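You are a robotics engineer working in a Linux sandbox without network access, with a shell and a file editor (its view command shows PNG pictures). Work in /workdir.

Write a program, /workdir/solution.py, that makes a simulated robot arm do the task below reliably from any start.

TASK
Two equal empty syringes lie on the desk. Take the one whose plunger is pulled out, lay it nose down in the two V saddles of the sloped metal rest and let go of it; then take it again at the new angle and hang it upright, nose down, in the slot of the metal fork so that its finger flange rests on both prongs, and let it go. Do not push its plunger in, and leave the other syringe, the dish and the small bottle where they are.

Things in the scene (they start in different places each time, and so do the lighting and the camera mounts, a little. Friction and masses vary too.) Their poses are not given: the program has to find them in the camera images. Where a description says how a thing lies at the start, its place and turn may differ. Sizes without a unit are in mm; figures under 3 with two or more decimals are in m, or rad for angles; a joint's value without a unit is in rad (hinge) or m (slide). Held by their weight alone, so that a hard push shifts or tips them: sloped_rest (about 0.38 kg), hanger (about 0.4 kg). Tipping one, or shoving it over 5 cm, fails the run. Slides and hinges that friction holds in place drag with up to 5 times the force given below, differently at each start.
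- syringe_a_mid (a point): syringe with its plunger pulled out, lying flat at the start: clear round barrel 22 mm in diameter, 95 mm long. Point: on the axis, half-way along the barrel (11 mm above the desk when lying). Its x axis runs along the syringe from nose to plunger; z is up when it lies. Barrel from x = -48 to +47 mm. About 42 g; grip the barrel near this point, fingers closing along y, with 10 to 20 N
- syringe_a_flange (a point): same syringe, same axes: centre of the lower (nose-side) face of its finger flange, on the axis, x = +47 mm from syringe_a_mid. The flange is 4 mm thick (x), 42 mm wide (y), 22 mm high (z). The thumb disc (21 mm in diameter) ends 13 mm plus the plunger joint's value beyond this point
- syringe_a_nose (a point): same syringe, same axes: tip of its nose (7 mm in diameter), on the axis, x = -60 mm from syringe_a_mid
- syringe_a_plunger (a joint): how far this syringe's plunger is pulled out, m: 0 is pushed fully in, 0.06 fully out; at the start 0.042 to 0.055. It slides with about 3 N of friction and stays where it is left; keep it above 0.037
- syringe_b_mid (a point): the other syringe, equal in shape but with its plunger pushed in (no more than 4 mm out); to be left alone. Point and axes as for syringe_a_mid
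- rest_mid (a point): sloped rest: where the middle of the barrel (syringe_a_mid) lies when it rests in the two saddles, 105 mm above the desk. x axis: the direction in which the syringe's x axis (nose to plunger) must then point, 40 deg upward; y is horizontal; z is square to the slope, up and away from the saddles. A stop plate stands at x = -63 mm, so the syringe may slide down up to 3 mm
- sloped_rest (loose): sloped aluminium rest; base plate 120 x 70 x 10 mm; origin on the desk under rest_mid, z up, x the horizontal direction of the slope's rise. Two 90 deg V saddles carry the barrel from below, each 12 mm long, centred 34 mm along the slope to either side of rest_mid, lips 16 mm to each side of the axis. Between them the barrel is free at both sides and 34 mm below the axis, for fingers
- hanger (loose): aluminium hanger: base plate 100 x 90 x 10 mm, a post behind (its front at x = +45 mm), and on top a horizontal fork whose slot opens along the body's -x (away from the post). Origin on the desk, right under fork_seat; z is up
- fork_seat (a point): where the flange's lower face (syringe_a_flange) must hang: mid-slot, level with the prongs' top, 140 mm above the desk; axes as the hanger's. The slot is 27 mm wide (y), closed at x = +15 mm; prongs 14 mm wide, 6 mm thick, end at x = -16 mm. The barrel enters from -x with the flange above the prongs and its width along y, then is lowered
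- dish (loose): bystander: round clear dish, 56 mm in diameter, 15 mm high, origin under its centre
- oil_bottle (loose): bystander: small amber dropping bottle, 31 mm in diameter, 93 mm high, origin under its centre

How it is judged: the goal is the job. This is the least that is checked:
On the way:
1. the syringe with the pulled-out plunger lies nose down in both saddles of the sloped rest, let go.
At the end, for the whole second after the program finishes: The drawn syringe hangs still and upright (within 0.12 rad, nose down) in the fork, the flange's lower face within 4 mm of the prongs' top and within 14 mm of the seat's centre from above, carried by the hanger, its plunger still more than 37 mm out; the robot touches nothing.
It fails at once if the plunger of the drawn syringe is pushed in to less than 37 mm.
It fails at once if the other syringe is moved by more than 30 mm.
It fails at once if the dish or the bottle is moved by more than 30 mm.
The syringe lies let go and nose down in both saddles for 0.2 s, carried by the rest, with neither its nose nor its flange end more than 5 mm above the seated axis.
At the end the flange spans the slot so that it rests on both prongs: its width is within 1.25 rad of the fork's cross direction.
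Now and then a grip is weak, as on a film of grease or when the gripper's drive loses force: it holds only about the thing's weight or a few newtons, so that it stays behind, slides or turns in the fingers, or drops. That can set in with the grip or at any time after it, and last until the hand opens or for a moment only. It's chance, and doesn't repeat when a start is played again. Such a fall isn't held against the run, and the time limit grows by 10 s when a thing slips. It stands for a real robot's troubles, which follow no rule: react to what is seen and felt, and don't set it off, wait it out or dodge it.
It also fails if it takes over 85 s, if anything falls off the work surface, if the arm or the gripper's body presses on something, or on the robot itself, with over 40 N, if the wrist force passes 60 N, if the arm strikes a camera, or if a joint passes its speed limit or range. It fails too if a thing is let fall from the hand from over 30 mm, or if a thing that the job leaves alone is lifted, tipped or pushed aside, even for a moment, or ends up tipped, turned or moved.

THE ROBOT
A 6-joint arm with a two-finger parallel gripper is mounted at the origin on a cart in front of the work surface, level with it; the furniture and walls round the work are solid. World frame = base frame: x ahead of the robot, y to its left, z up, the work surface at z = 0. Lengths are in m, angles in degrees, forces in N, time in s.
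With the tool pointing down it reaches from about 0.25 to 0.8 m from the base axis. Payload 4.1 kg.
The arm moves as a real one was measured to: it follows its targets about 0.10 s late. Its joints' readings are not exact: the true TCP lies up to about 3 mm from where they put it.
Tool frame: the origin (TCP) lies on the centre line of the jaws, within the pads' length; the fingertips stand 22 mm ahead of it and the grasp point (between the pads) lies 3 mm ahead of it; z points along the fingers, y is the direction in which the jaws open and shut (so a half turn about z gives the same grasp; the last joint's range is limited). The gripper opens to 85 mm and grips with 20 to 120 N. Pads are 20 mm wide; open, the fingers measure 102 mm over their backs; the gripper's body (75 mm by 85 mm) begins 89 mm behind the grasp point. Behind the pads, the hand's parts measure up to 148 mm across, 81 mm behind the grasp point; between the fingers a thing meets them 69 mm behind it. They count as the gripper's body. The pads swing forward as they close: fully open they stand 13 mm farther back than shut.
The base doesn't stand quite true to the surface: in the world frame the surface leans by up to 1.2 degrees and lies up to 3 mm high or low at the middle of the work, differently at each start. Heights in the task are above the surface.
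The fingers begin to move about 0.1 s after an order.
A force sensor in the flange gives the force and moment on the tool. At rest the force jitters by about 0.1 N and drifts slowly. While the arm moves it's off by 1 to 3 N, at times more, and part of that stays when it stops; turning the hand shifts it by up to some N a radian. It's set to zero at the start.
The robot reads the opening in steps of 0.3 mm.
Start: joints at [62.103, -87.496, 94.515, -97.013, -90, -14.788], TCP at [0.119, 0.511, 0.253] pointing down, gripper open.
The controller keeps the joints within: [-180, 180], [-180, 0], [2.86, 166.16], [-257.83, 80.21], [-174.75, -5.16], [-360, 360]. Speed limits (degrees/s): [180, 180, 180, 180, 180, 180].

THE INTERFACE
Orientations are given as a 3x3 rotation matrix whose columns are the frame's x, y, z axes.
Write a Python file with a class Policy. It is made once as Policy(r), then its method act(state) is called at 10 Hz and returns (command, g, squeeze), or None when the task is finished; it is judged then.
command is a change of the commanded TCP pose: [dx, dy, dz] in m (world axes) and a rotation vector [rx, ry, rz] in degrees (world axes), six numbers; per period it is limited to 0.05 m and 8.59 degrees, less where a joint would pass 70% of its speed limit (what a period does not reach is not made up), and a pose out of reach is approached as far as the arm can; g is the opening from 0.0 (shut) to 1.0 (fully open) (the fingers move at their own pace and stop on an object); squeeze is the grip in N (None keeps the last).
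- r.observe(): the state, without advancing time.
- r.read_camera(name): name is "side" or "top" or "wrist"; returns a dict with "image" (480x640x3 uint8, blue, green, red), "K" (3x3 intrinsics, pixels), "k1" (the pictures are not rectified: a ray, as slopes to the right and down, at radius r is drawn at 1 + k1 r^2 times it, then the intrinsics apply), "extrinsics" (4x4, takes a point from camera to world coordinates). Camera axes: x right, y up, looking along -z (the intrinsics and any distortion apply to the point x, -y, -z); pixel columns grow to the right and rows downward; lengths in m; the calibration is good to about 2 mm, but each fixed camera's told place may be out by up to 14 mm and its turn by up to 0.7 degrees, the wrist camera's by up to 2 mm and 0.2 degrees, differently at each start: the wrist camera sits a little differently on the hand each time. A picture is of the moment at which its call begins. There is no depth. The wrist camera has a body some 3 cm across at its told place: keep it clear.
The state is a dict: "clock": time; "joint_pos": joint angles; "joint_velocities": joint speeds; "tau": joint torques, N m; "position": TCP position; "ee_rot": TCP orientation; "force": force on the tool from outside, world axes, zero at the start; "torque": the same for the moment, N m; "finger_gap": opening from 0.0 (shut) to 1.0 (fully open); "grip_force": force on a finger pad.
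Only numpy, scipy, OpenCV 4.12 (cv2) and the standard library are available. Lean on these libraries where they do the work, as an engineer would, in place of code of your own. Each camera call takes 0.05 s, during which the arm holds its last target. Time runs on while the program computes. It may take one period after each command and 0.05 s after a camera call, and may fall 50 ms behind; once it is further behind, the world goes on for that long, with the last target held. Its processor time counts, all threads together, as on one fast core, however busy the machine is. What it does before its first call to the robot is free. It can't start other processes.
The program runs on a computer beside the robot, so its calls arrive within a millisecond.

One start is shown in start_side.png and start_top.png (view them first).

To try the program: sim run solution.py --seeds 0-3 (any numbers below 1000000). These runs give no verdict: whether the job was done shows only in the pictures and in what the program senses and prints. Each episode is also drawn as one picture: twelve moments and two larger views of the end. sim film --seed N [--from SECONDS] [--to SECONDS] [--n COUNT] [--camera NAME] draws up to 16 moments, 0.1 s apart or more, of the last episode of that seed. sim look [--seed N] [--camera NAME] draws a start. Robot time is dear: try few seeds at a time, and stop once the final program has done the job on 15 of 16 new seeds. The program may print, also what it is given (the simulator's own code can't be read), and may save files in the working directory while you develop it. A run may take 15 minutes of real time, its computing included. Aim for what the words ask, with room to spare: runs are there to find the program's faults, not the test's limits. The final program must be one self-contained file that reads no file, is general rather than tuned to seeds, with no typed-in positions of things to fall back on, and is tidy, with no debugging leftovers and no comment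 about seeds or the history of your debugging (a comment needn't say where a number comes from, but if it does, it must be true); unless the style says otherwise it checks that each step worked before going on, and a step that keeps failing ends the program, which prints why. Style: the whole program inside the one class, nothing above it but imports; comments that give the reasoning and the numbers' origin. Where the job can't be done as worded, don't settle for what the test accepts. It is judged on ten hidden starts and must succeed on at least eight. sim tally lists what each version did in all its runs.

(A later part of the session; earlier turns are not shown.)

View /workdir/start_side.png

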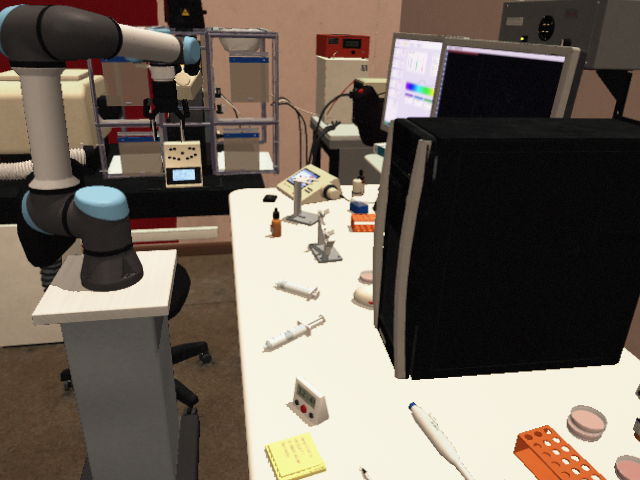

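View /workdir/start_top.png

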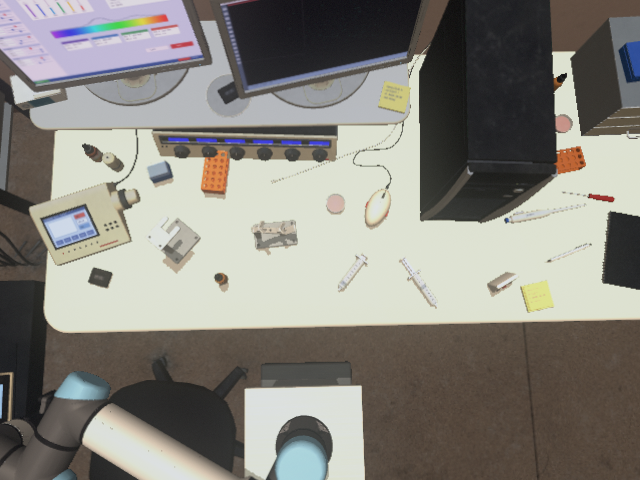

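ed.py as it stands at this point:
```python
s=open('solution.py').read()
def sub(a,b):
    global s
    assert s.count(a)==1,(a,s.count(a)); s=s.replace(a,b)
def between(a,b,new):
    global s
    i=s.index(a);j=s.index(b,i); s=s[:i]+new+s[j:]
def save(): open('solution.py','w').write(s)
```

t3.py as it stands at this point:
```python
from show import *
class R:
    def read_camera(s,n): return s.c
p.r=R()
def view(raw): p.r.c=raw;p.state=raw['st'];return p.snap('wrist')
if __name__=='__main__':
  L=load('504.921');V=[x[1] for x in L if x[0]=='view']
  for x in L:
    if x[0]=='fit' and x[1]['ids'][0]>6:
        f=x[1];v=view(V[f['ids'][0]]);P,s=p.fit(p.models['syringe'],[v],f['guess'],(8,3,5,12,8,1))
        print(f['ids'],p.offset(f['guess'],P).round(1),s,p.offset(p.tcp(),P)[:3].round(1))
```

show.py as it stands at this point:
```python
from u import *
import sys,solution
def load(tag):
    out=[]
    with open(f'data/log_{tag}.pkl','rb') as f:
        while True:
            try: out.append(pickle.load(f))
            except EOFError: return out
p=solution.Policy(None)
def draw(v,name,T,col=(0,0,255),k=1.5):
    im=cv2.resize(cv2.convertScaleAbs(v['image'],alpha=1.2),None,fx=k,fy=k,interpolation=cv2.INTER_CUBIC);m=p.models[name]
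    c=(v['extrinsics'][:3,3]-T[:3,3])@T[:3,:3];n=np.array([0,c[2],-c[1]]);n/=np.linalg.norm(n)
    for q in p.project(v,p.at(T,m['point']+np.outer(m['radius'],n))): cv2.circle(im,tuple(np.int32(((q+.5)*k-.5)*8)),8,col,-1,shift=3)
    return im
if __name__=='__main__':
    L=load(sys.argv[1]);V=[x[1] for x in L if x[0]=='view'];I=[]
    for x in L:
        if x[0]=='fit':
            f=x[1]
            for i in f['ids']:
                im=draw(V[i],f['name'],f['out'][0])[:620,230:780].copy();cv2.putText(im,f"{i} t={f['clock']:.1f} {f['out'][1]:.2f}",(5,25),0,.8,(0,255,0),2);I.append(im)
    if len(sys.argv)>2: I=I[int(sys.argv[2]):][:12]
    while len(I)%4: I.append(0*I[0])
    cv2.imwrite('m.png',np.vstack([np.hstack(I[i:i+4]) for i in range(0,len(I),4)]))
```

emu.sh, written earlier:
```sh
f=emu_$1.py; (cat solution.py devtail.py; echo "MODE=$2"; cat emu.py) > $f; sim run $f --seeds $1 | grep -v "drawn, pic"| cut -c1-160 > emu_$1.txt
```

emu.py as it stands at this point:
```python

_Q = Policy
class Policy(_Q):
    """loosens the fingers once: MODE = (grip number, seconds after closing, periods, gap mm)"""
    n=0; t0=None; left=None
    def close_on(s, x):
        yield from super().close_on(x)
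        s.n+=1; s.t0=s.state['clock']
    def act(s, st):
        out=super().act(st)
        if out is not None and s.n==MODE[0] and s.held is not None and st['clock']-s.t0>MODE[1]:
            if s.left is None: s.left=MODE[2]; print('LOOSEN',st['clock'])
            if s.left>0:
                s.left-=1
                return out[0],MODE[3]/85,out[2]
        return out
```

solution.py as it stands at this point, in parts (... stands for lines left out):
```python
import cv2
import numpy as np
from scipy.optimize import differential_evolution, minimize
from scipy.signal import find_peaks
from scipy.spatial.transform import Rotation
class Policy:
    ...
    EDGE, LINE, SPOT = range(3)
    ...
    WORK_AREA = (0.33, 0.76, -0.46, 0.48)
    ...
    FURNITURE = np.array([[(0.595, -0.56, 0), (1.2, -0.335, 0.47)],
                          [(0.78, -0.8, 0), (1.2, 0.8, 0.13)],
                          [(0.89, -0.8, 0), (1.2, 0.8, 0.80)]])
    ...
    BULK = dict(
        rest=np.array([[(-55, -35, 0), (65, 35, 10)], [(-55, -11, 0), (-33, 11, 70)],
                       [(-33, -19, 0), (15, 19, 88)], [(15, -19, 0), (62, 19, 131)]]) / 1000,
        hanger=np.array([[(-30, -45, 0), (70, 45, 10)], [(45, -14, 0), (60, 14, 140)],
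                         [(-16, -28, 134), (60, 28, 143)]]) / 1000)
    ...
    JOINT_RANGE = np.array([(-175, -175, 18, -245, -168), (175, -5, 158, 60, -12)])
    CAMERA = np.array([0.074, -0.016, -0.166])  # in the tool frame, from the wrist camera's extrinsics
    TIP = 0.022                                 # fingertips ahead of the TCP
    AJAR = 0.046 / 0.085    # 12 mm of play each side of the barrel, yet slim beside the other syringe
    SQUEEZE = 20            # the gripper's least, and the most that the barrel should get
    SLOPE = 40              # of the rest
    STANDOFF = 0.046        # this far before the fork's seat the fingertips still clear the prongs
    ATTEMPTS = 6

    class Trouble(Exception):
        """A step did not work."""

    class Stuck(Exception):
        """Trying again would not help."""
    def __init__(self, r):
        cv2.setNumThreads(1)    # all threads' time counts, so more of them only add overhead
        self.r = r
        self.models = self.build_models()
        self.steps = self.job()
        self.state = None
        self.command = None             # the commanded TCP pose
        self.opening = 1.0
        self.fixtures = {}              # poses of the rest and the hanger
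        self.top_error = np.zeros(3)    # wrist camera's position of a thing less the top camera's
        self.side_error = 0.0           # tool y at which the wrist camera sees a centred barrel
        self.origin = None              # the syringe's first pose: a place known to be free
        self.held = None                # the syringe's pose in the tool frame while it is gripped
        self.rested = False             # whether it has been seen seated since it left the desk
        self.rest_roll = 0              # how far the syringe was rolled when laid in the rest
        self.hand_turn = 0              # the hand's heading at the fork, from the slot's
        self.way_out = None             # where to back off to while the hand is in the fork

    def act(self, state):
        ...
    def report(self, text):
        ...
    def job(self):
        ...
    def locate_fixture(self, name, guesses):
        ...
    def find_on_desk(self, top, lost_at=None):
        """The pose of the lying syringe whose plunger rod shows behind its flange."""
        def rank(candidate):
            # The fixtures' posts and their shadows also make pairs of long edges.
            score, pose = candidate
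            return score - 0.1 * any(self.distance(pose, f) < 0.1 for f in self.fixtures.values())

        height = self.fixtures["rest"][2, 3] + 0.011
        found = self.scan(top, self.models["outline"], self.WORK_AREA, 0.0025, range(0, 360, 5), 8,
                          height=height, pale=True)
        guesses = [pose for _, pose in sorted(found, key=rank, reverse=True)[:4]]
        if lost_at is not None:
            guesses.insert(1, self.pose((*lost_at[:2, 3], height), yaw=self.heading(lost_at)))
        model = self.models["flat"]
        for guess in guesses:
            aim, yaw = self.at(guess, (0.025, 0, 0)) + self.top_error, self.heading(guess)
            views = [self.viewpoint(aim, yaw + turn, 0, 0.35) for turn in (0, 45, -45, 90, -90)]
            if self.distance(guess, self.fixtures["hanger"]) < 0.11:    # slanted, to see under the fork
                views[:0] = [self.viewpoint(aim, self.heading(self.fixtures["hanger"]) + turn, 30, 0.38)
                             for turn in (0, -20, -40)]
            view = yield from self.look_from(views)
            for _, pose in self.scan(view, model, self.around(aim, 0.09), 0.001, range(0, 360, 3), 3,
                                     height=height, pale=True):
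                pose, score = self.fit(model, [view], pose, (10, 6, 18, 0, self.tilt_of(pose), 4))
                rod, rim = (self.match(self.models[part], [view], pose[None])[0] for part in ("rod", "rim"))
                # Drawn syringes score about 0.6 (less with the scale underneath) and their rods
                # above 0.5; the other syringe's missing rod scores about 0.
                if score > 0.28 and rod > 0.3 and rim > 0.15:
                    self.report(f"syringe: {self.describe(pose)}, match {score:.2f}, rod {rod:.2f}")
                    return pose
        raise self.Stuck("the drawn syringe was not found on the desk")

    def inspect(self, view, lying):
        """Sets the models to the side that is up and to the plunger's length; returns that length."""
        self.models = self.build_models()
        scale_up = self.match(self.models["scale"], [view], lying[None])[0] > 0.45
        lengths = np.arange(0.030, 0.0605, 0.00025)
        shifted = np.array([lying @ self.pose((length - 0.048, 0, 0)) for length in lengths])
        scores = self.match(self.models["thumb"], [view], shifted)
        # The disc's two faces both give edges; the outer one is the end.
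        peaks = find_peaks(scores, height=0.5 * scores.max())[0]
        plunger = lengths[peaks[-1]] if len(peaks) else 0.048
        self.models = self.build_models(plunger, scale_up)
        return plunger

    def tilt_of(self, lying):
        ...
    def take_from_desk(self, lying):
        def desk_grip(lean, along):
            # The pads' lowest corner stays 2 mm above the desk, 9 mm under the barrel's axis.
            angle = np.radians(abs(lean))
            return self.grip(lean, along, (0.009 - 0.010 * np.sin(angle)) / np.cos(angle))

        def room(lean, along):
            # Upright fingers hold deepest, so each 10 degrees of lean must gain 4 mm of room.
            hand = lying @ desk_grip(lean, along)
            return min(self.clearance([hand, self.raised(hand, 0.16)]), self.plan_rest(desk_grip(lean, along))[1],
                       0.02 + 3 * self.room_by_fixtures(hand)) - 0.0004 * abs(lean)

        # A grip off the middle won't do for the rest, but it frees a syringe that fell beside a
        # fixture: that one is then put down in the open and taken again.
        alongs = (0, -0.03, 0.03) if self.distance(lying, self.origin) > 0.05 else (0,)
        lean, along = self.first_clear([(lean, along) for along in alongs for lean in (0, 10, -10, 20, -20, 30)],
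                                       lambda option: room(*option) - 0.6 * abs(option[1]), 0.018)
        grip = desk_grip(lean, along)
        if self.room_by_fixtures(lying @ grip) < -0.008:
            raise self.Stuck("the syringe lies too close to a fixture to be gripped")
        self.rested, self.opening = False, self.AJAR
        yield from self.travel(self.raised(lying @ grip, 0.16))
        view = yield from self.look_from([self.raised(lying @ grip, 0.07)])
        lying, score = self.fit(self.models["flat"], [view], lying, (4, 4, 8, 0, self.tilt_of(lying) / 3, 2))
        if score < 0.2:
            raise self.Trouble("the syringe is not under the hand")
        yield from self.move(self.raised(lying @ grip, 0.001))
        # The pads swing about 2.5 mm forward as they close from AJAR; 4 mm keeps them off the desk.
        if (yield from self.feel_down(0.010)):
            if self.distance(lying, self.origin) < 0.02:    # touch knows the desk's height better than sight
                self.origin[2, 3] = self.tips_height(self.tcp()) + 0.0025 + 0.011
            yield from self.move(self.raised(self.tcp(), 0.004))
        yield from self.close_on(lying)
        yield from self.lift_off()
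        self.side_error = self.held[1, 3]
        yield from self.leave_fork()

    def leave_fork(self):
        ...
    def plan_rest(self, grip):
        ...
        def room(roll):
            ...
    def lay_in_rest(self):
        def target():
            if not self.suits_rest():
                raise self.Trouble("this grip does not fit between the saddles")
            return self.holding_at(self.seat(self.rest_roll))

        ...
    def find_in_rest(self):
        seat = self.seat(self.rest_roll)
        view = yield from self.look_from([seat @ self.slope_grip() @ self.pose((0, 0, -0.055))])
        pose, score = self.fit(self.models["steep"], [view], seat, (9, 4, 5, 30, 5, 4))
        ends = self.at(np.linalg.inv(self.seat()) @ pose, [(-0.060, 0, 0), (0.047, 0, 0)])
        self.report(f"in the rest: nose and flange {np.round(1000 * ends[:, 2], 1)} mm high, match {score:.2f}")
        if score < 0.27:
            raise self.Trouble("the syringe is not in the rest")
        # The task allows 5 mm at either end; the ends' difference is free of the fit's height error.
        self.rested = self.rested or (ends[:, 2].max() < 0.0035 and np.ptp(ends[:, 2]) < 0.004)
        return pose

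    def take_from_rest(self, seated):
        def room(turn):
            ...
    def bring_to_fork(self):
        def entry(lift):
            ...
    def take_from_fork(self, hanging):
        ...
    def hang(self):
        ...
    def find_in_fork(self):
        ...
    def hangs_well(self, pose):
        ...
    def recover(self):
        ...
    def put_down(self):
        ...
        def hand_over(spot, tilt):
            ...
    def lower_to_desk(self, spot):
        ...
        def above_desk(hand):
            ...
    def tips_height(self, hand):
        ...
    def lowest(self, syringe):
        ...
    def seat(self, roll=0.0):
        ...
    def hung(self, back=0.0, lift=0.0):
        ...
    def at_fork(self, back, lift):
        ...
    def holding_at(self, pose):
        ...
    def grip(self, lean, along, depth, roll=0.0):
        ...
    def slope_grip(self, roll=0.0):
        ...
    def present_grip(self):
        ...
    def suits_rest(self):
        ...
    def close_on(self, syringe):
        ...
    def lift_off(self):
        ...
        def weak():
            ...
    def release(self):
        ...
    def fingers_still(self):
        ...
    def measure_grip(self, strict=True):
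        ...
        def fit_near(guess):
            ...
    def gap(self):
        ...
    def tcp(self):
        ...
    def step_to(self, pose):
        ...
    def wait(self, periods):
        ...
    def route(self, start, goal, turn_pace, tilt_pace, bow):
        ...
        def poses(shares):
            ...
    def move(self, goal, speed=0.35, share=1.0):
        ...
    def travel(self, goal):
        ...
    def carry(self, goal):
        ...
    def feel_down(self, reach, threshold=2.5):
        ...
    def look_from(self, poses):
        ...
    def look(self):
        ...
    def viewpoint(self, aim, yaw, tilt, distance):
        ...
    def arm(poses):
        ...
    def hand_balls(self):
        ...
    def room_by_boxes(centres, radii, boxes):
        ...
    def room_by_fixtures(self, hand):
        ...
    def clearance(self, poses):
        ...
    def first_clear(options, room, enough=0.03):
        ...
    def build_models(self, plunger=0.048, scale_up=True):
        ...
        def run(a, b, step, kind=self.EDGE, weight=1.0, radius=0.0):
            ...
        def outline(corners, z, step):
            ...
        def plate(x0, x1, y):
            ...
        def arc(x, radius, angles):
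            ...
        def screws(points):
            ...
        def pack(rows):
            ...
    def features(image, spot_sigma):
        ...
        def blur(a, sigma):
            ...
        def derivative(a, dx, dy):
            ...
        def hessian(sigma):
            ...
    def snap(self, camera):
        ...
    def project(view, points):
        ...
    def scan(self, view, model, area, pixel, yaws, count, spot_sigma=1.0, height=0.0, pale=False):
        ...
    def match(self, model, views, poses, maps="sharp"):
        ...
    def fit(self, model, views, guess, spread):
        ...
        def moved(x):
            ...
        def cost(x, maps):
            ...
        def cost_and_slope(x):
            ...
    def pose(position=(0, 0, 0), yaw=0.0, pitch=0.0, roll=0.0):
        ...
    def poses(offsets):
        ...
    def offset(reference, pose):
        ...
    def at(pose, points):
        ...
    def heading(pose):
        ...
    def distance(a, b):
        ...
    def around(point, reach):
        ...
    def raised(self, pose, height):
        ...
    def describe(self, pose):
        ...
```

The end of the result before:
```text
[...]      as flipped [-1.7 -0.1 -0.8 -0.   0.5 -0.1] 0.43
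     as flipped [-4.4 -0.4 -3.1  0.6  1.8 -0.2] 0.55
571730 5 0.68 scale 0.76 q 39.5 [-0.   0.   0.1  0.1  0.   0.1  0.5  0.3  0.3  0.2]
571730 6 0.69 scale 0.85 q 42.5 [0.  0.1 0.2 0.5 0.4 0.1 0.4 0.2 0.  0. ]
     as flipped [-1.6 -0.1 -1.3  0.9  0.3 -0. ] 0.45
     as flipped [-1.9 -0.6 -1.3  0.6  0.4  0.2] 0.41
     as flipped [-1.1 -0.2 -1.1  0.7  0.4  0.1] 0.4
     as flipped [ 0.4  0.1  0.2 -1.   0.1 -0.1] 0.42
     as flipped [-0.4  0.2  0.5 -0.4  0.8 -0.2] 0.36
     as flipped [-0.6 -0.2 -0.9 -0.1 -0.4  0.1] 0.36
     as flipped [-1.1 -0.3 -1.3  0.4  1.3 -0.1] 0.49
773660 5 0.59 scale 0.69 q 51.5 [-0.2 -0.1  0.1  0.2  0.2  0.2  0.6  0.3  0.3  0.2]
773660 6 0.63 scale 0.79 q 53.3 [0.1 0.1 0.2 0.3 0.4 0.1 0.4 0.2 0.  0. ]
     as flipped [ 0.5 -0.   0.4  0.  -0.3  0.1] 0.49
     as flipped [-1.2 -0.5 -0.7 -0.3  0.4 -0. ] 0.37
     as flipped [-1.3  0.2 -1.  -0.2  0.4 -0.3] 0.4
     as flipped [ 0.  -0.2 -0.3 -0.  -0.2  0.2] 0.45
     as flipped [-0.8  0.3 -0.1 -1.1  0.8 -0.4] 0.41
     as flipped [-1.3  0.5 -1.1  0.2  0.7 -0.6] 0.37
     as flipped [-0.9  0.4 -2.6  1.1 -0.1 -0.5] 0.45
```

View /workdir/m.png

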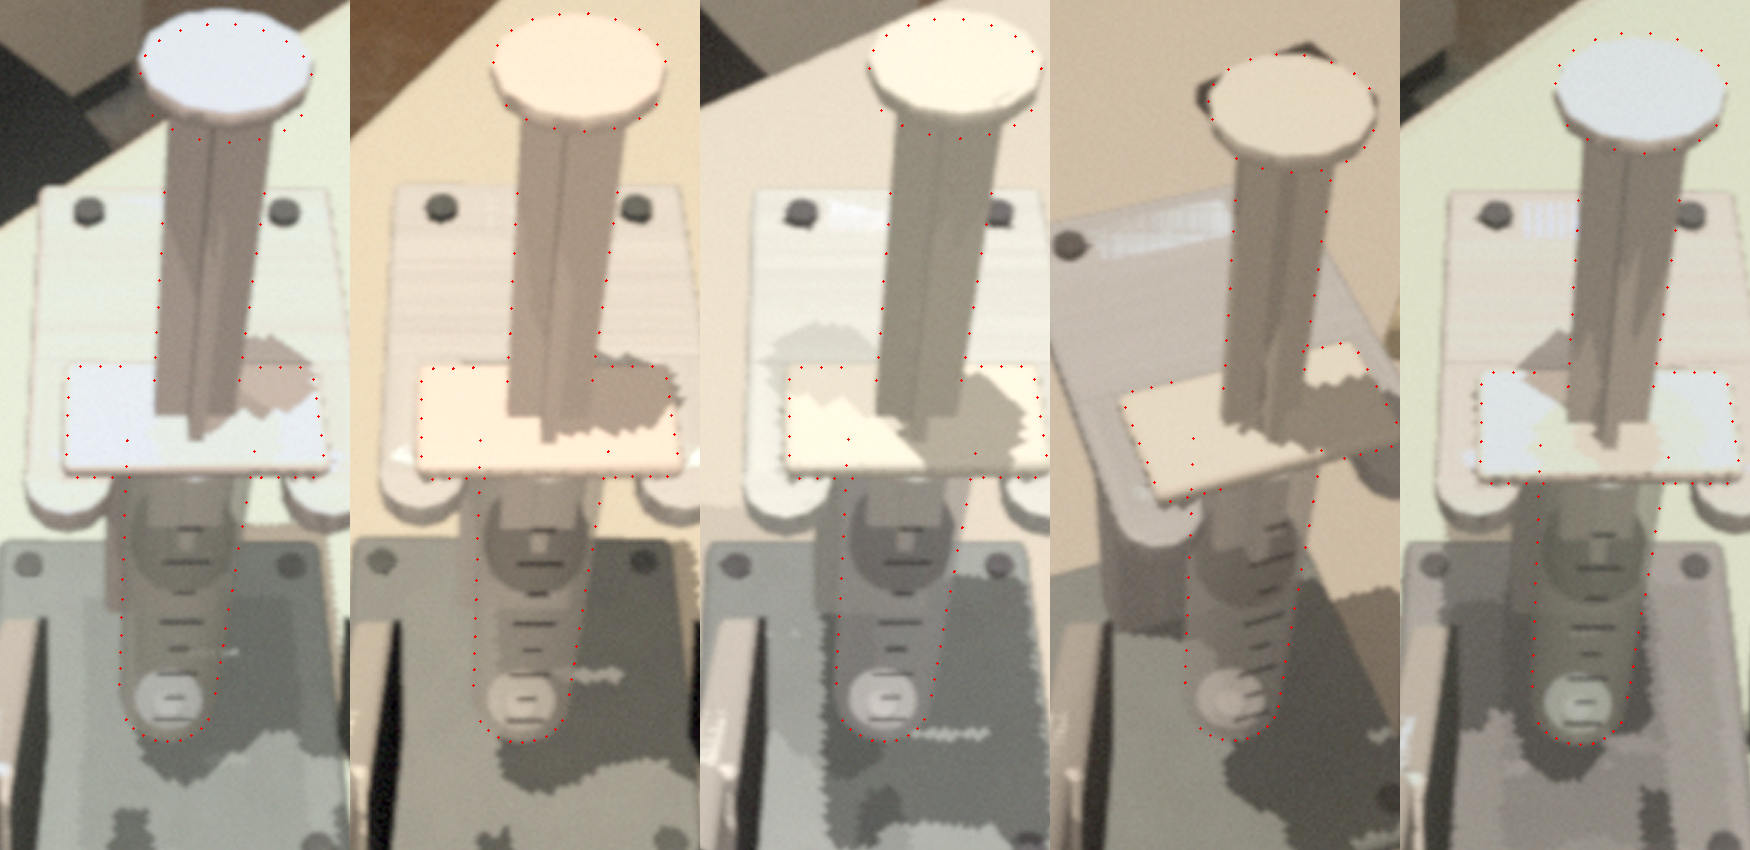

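```bash
cd /workdir; python3 - <<'E'
from ed import *
between('        lying, score = self.fit(self.models["flat"], [view], lying,',"        yield from self.move(self.raised(lying @ grip, 0.001))",'''        spread = (4, 4, 8, 0, self.tilt_of(lying) / 3, 2)
        plunger = self.inspect(view, self.fit(self.models["flat"], [view], lying, spread)[0])
        lying, score = self.fit(self.models["flat"], [view], lying, spread)
        if score < 0.25:
            raise self.Trouble("the syringe is not under the hand")
        self.report(f"its plunger is {1000 * plunger:.0f} mm out")
''')
sub('        model = self.models["flat"]\n        for guess','        self.models = self.build_models()\n        model = self.models["flat"]\n        for guess')
save()
E
cat > t11.py <<'E'
from t3 import *
L=load('flip');V=[x[1] for x in L if x[0]=='view'];F=[x[1] for x in L if x[0]=='fit']
first={}
for f in F: first.setdefault(f['ids'][0],f)
v=view(V[22]);p.inspect(v,first[22]['out'][0]);T,s=p.fit(p.models['flat'],[v],first[22]['guess'],(4,4,8,0,3,2));print('desk',s,T[2,0]*57)
def run(i):
    p.r.c=V[i];p.state=V[i]['st'];p.look=lambda:(lambda g:g)(gen())
    for _ in p.measure_grip(): pass
    print('     ',(np.array(p.present_grip())*(1,1e3,1e3,1)).round(1))
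def gen():
    return p.snap('wrist');yield
p.held=first[23]['held']
for i in (23,24,25,26): run(i)
f=first[27];T,s=p.fit(p.models['steep'],[view(V[27])],f['guess'],f['spread']);print('rest',p.offset(f['guess'],T).round(1),s)
p.held=first[28]['held']
for i in (28,29,30,31): run(i)
E
python3 t11.py; sh emu.sh 23 "(2,3.6,4,46)"; cat emu_23.txt
```

```text
desk 0.48491538 4.409368871302137
 47.0 s  in hand [ 0.  -0.2 -0.2  0.  -0.5  0.1] 0.43 21.3
      [ 0.5 -0.4 13.  -0. ]
 50.5 s  in hand [-0.1  0.3  0.4 -0.1 -0.6 -0.1] 0.44 21.3
      [ 1.2 -0.3 13.4  0. ]
 52.0 s  in hand [ 0.2 -0.2  0.8 -0.5 -0.4  0.3] 0.46 21.4
      [ 1.5 -0.5 14.2  0.5]
 53.1 s  in hand [ 0.1  0.1  0.  -0.   0.  -0.1] 0.47 21.4
      [ 1.5 -0.6 14.2  0.6]
rest [-4.5 -0.1 -0.1  2.3  5.  -0.3] 0.52036774
 60.0 s  in hand [-2.5 -0.7 -1.5 -0.9 -0.3  0.1] 0.41 22.1
      [40.3 -0.7 14.   0.9]
 60.8 s  in hand [-0.2 -0.1 -0.2 -0.7  0.1  0. ] 0.40 22.1
      [40.2 -0.7 13.8  1.6]
 64.1 s  in hand [ 1.4  0.1  1.  -0.7 -0.7  0.1] 0.41 22.1
      [40.9 -1.3 15.1  2.3]
 65.9 s  in hand [ 0.1  0.1  0.2 -0.6  0.  -0.1] 0.44 22.1
      [40.9 -1.2 15.4  2.9]
seed 23: ran (37.92 s, 0.67 s of it while the program computed)
  peaks (forces smoothed over 0.04 s; joint_speed as a share of its limit): {'wrist_N': 10.74, 'joint_speed': 0.5}
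  printed:
    TAG 976474
      3.1 s  hanger: at [520. 388.  -2.] mm, heading 137, match 0.60
      5.8 s  rest: at [546.  84.   1.] mm, heading 95, match 0.56
      8.6 s  syringe: at [ 514. -197.   17.] mm, heading -153, match 0.64, rod 0.59
     10.0 s  its plunger is 48 mm out
     13.9 s  in hand [ 0.1  0.6  0.4 -0.1  0.8 -0. ] 0.61 20.8
     16.2 s  in hand [ 0.2  0.1  0.5  0.5 -0.4  0. ] 0.65 20.8
     17.4 s  in hand [-0.1 -0.1 -0.1  0.  -0.1 -0.1] 0.62 20.9
     18.2 s  in hand [-0.  0. -0. -0.  0.  0.] 0.61 20.9
     21.8 s  in the rest: nose and flange [0.9 0.3] mm high, match 0.62
     24.0 s  trouble: the grip went weak
     26.3 s  in the rest: nose and flange [2.3 0.2] mm high, match 0.60
     28.8 s  in hand [-0.  -0.   0.1  0.   0.1  0.1] 0.56 21.9
     30.4 s  in hand [-0.3  0.1 -0.1  0.8 -0.1 -0.1] 0.57 21.9
     31.3 s  in hand [ 0.  -0.2  0.1 -0.   0.   0.1] 0.55 21.9
     32.1 s  in hand [-0.7 -0.2 -0.3 -0.4  0.1  0.1] 0.54 21.9
     33.8 s  in hand [ 0.  0. -0. -0. -0.  0.] 0.53 21.9
     36.6 s  in the fork: off by [ 0.9 -0.8 -1.3 -0.2  0.4  0.3] (mm, degrees), match 0.58
     36.6 s  done: the syringe hangs in the fork
1 run
```

```bash
cd /workdir; python3 - <<'E'
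from ed import *
sub("            return self.holding_at(self.seat(self.rest_roll))\n","""            # Slightly nose first: landing on the upper saddle, it can stay propped on the stop plate.
            return self.holding_at(self.seat() @ self.pose(pitch=-0.5, roll=self.rest_roll))
""")
sub("np.ptp(ends[:, 2]) < 0.004","np.ptp(ends[:, 2]) < 0.003")
save()
E
sh emu.sh 23 "(2,3.6,4,46)"; grep -v "in hand" emu_23.txt
(cat solution.py devtail.py; cat <<'E'

_Q=Policy
class Policy(_Q):
    def plan_rest(s,grip): return -40,1.0
E
) > roll.py; sim run roll.py --seeds 27 | grep -v "in hand"|cut -c1-150
```

```text
seed 23: ran (51.69 s, 1.29 s of it while the program computed)
  peaks (forces smoothed over 0.04 s; joint_speed as a share of its limit): {'wrist_N': 11.18, 'joint_speed': 0.5}
  printed:
    TAG 976474
      3.1 s  hanger: at [520. 388.  -2.] mm, heading 137, match 0.60
      5.8 s  rest: at [546.  84.   1.] mm, heading 95, match 0.57
      8.6 s  syringe: at [ 514. -197.   17.] mm, heading -153, match 0.63, rod 0.56
     10.0 s  its plunger is 48 mm out
     13.7 s  trouble: the grip went weak
     17.6 s  syringe: at [ 514. -197.   17.] mm, heading -153, match 0.66, rod 0.57
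     19.0 s  its plunger is 48 mm out
     22.6 s  trouble: the grip went weak
     26.6 s  syringe: at [ 514. -197.   16.] mm, heading -153, match 0.64, rod 0.54
     28.0 s  its plunger is 48 mm out
     40.2 s  in the rest: nose and flange [0.9 0.3] mm high, match 0.62
     50.3 s  in the fork: off by [ 1.  -0.8 -1.2 -0.3  0.3  0.3] (mm, degrees), match 0.58
     50.3 s  done: the syringe hangs in the fork
1 run
seed 27: ran (33.49 s, 0.69 s of it while the program computed)
  peaks (forces smoothed over 0.04 s; joint_speed as a share of its limit): {'wrist_N': 12.54, 'joint_speed': 0.54}
  printed:
    TAG 789993
      3.2 s  hanger: at [517. 272.   6.] mm, heading 142, match 0.61
      5.9 s  rest: at [625.   1.   5.] mm, heading 96, match 0.60
      8.4 s  syringe: at [ 494. -185.   11.] mm, heading -173, match 0.62, rod 0.72
      9.8 s  its plunger is 54 mm out
     21.3 s  in the rest: nose and flange [-1.   0.1] mm high, match 0.64
     32.1 s  in the fork: off by [-0.5 -0.2 -1.5  0.5  0.1 -0.3] (mm, degrees), match 0.61
     32.1 s  done: the syringe hangs in the fork
seed 27 drawn, picture: /workdir/pics/film_35_27.png
1 run
```

```bash
cd /workdir; python3 - <<'E'
s=open('emu.py').read()
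s=s.replace("        s.n+=1; s.t0=s.state['clock']\n","        s.t0=s.state['clock']\n    def lift_off(s):\n        yield from super().lift_off()\n        s.n+=1\n")
open('emu.py','w').write(s)
E
sed -i 's/ATTEMPTS = 6/ATTEMPTS = 8/' solution.py
sh emu.sh 23 "(2,3.6,4,46)"; sh emu.sh 28 "(1,2.4,3,30)"; grep -v "in hand" emu_23.txt emu_28.txt -h
```

```text
seed 23: ran (71.33 s, 5.12 s of it while the program computed)
  peaks (forces smoothed over 0.04 s; joint_speed as a share of its limit): {'wrist_N': 8.04, 'joint_speed': 0.5}
  printed:
    TAG 976474
      3.1 s  hanger: at [520. 388.  -3.] mm, heading 137, match 0.60
      5.9 s  rest: at [546.  84.   2.] mm, heading 96, match 0.56
      8.6 s  syringe: at [ 514. -197.   17.] mm, heading -153, match 0.64, rod 0.56
     10.0 s  its plunger is 48 mm out
     21.9 s  in the rest: nose and flange [0.9 0. ] mm high, match 0.60
    LOOSEN 27.1667
     27.7 s  trouble: the syringe cannot be made out between the fingers
     28.2 s  trouble: the syringe slipped out of the fingers
     30.8 s  in the fork: off by [-0.2  3.9  4.   2.5  0.8  3.2] (mm, degrees), match 0.16
     30.8 s  the syringe is not in the fork
     33.5 s  hanger: at [521. 387.  -0.] mm, heading 137, match 0.58
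     40.6 s  syringe: at [581. 362.  13.] mm, heading 148, match 0.40, rod 0.78
     42.2 s  its plunger is 51 mm out
     56.9 s  in the rest: nose and flange [-3.9 -4.6] mm high, match 0.47
     59.3 s  the syringe moved in the fingers by [ 4.2  0.2  4.6 -2.5 -0.3  0.2] (mm, degrees)
     70.0 s  in the fork: off by [-3.8 -0.  -4.  -2.6  0.1 -0.4] (mm, degrees), match 0.47
     70.0 s  done: the syringe hangs in the fork
1 run
seed 28: ran (32.64 s, 1.14 s of it while the program computed)
  peaks (forces smoothed over 0.04 s; joint_speed as a share of its limit): {'wrist_N': 9.69, 'joint_speed': 0.58}
  printed:
    TAG 416355
      3.2 s  hanger: at [484. 207.   3.] mm, heading 137, match 0.59
      7.1 s  rest: at [743. 247.   4.] mm, heading -3, match 0.27
     10.8 s  rest: at [647. 111.   9.] mm, heading 116, match 0.54
     13.0 s  syringe: at [619. -22.  14.] mm, heading -164, match 0.56, rod 0.63
     14.4 s  its plunger is 50 mm out
    LOOSEN 19.5833
     20.2 s  trouble: the syringe slipped out of the fingers
     22.9 s  in the rest: nose and flange [ 2.4 -0.6] mm high, match 0.14
     22.9 s  the syringe is not in the rest
     25.4 s  rest: at [645. 113.   8.] mm, heading 116, match 0.49
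     31.1 s  syringe: at [624.  73.  20.] mm, heading 154, match 0.35, rod 0.36
     31.1 s  giving up: the syringe lies too close to a fixture to be gripped
1 run
```

```bash
cd /workdir; python3 - <<'E'
from show import *
L=load('416355');V=[x[1] for x in L if x[0]=='view'];F=[x[1] for x in L if x[0]=='fit']
f=F[-1];print(p.offset(np.eye(4),f['out'][0]))
I=[V[0]['image'],V[-5]['image'],V[-4]['image'],draw(V[-1],'flat',f['out'][0],k=1)]
cv2.imwrite('m.png',cv2.resize(np.vstack([np.hstack(I[:2]),np.hstack(I[2:])]),None,fx=1.3,fy=1.3))
E
```

View /workdir/m.png

```text
[624.1089  73.1473  19.5675  -1.0798   0.2592 153.8622]
```

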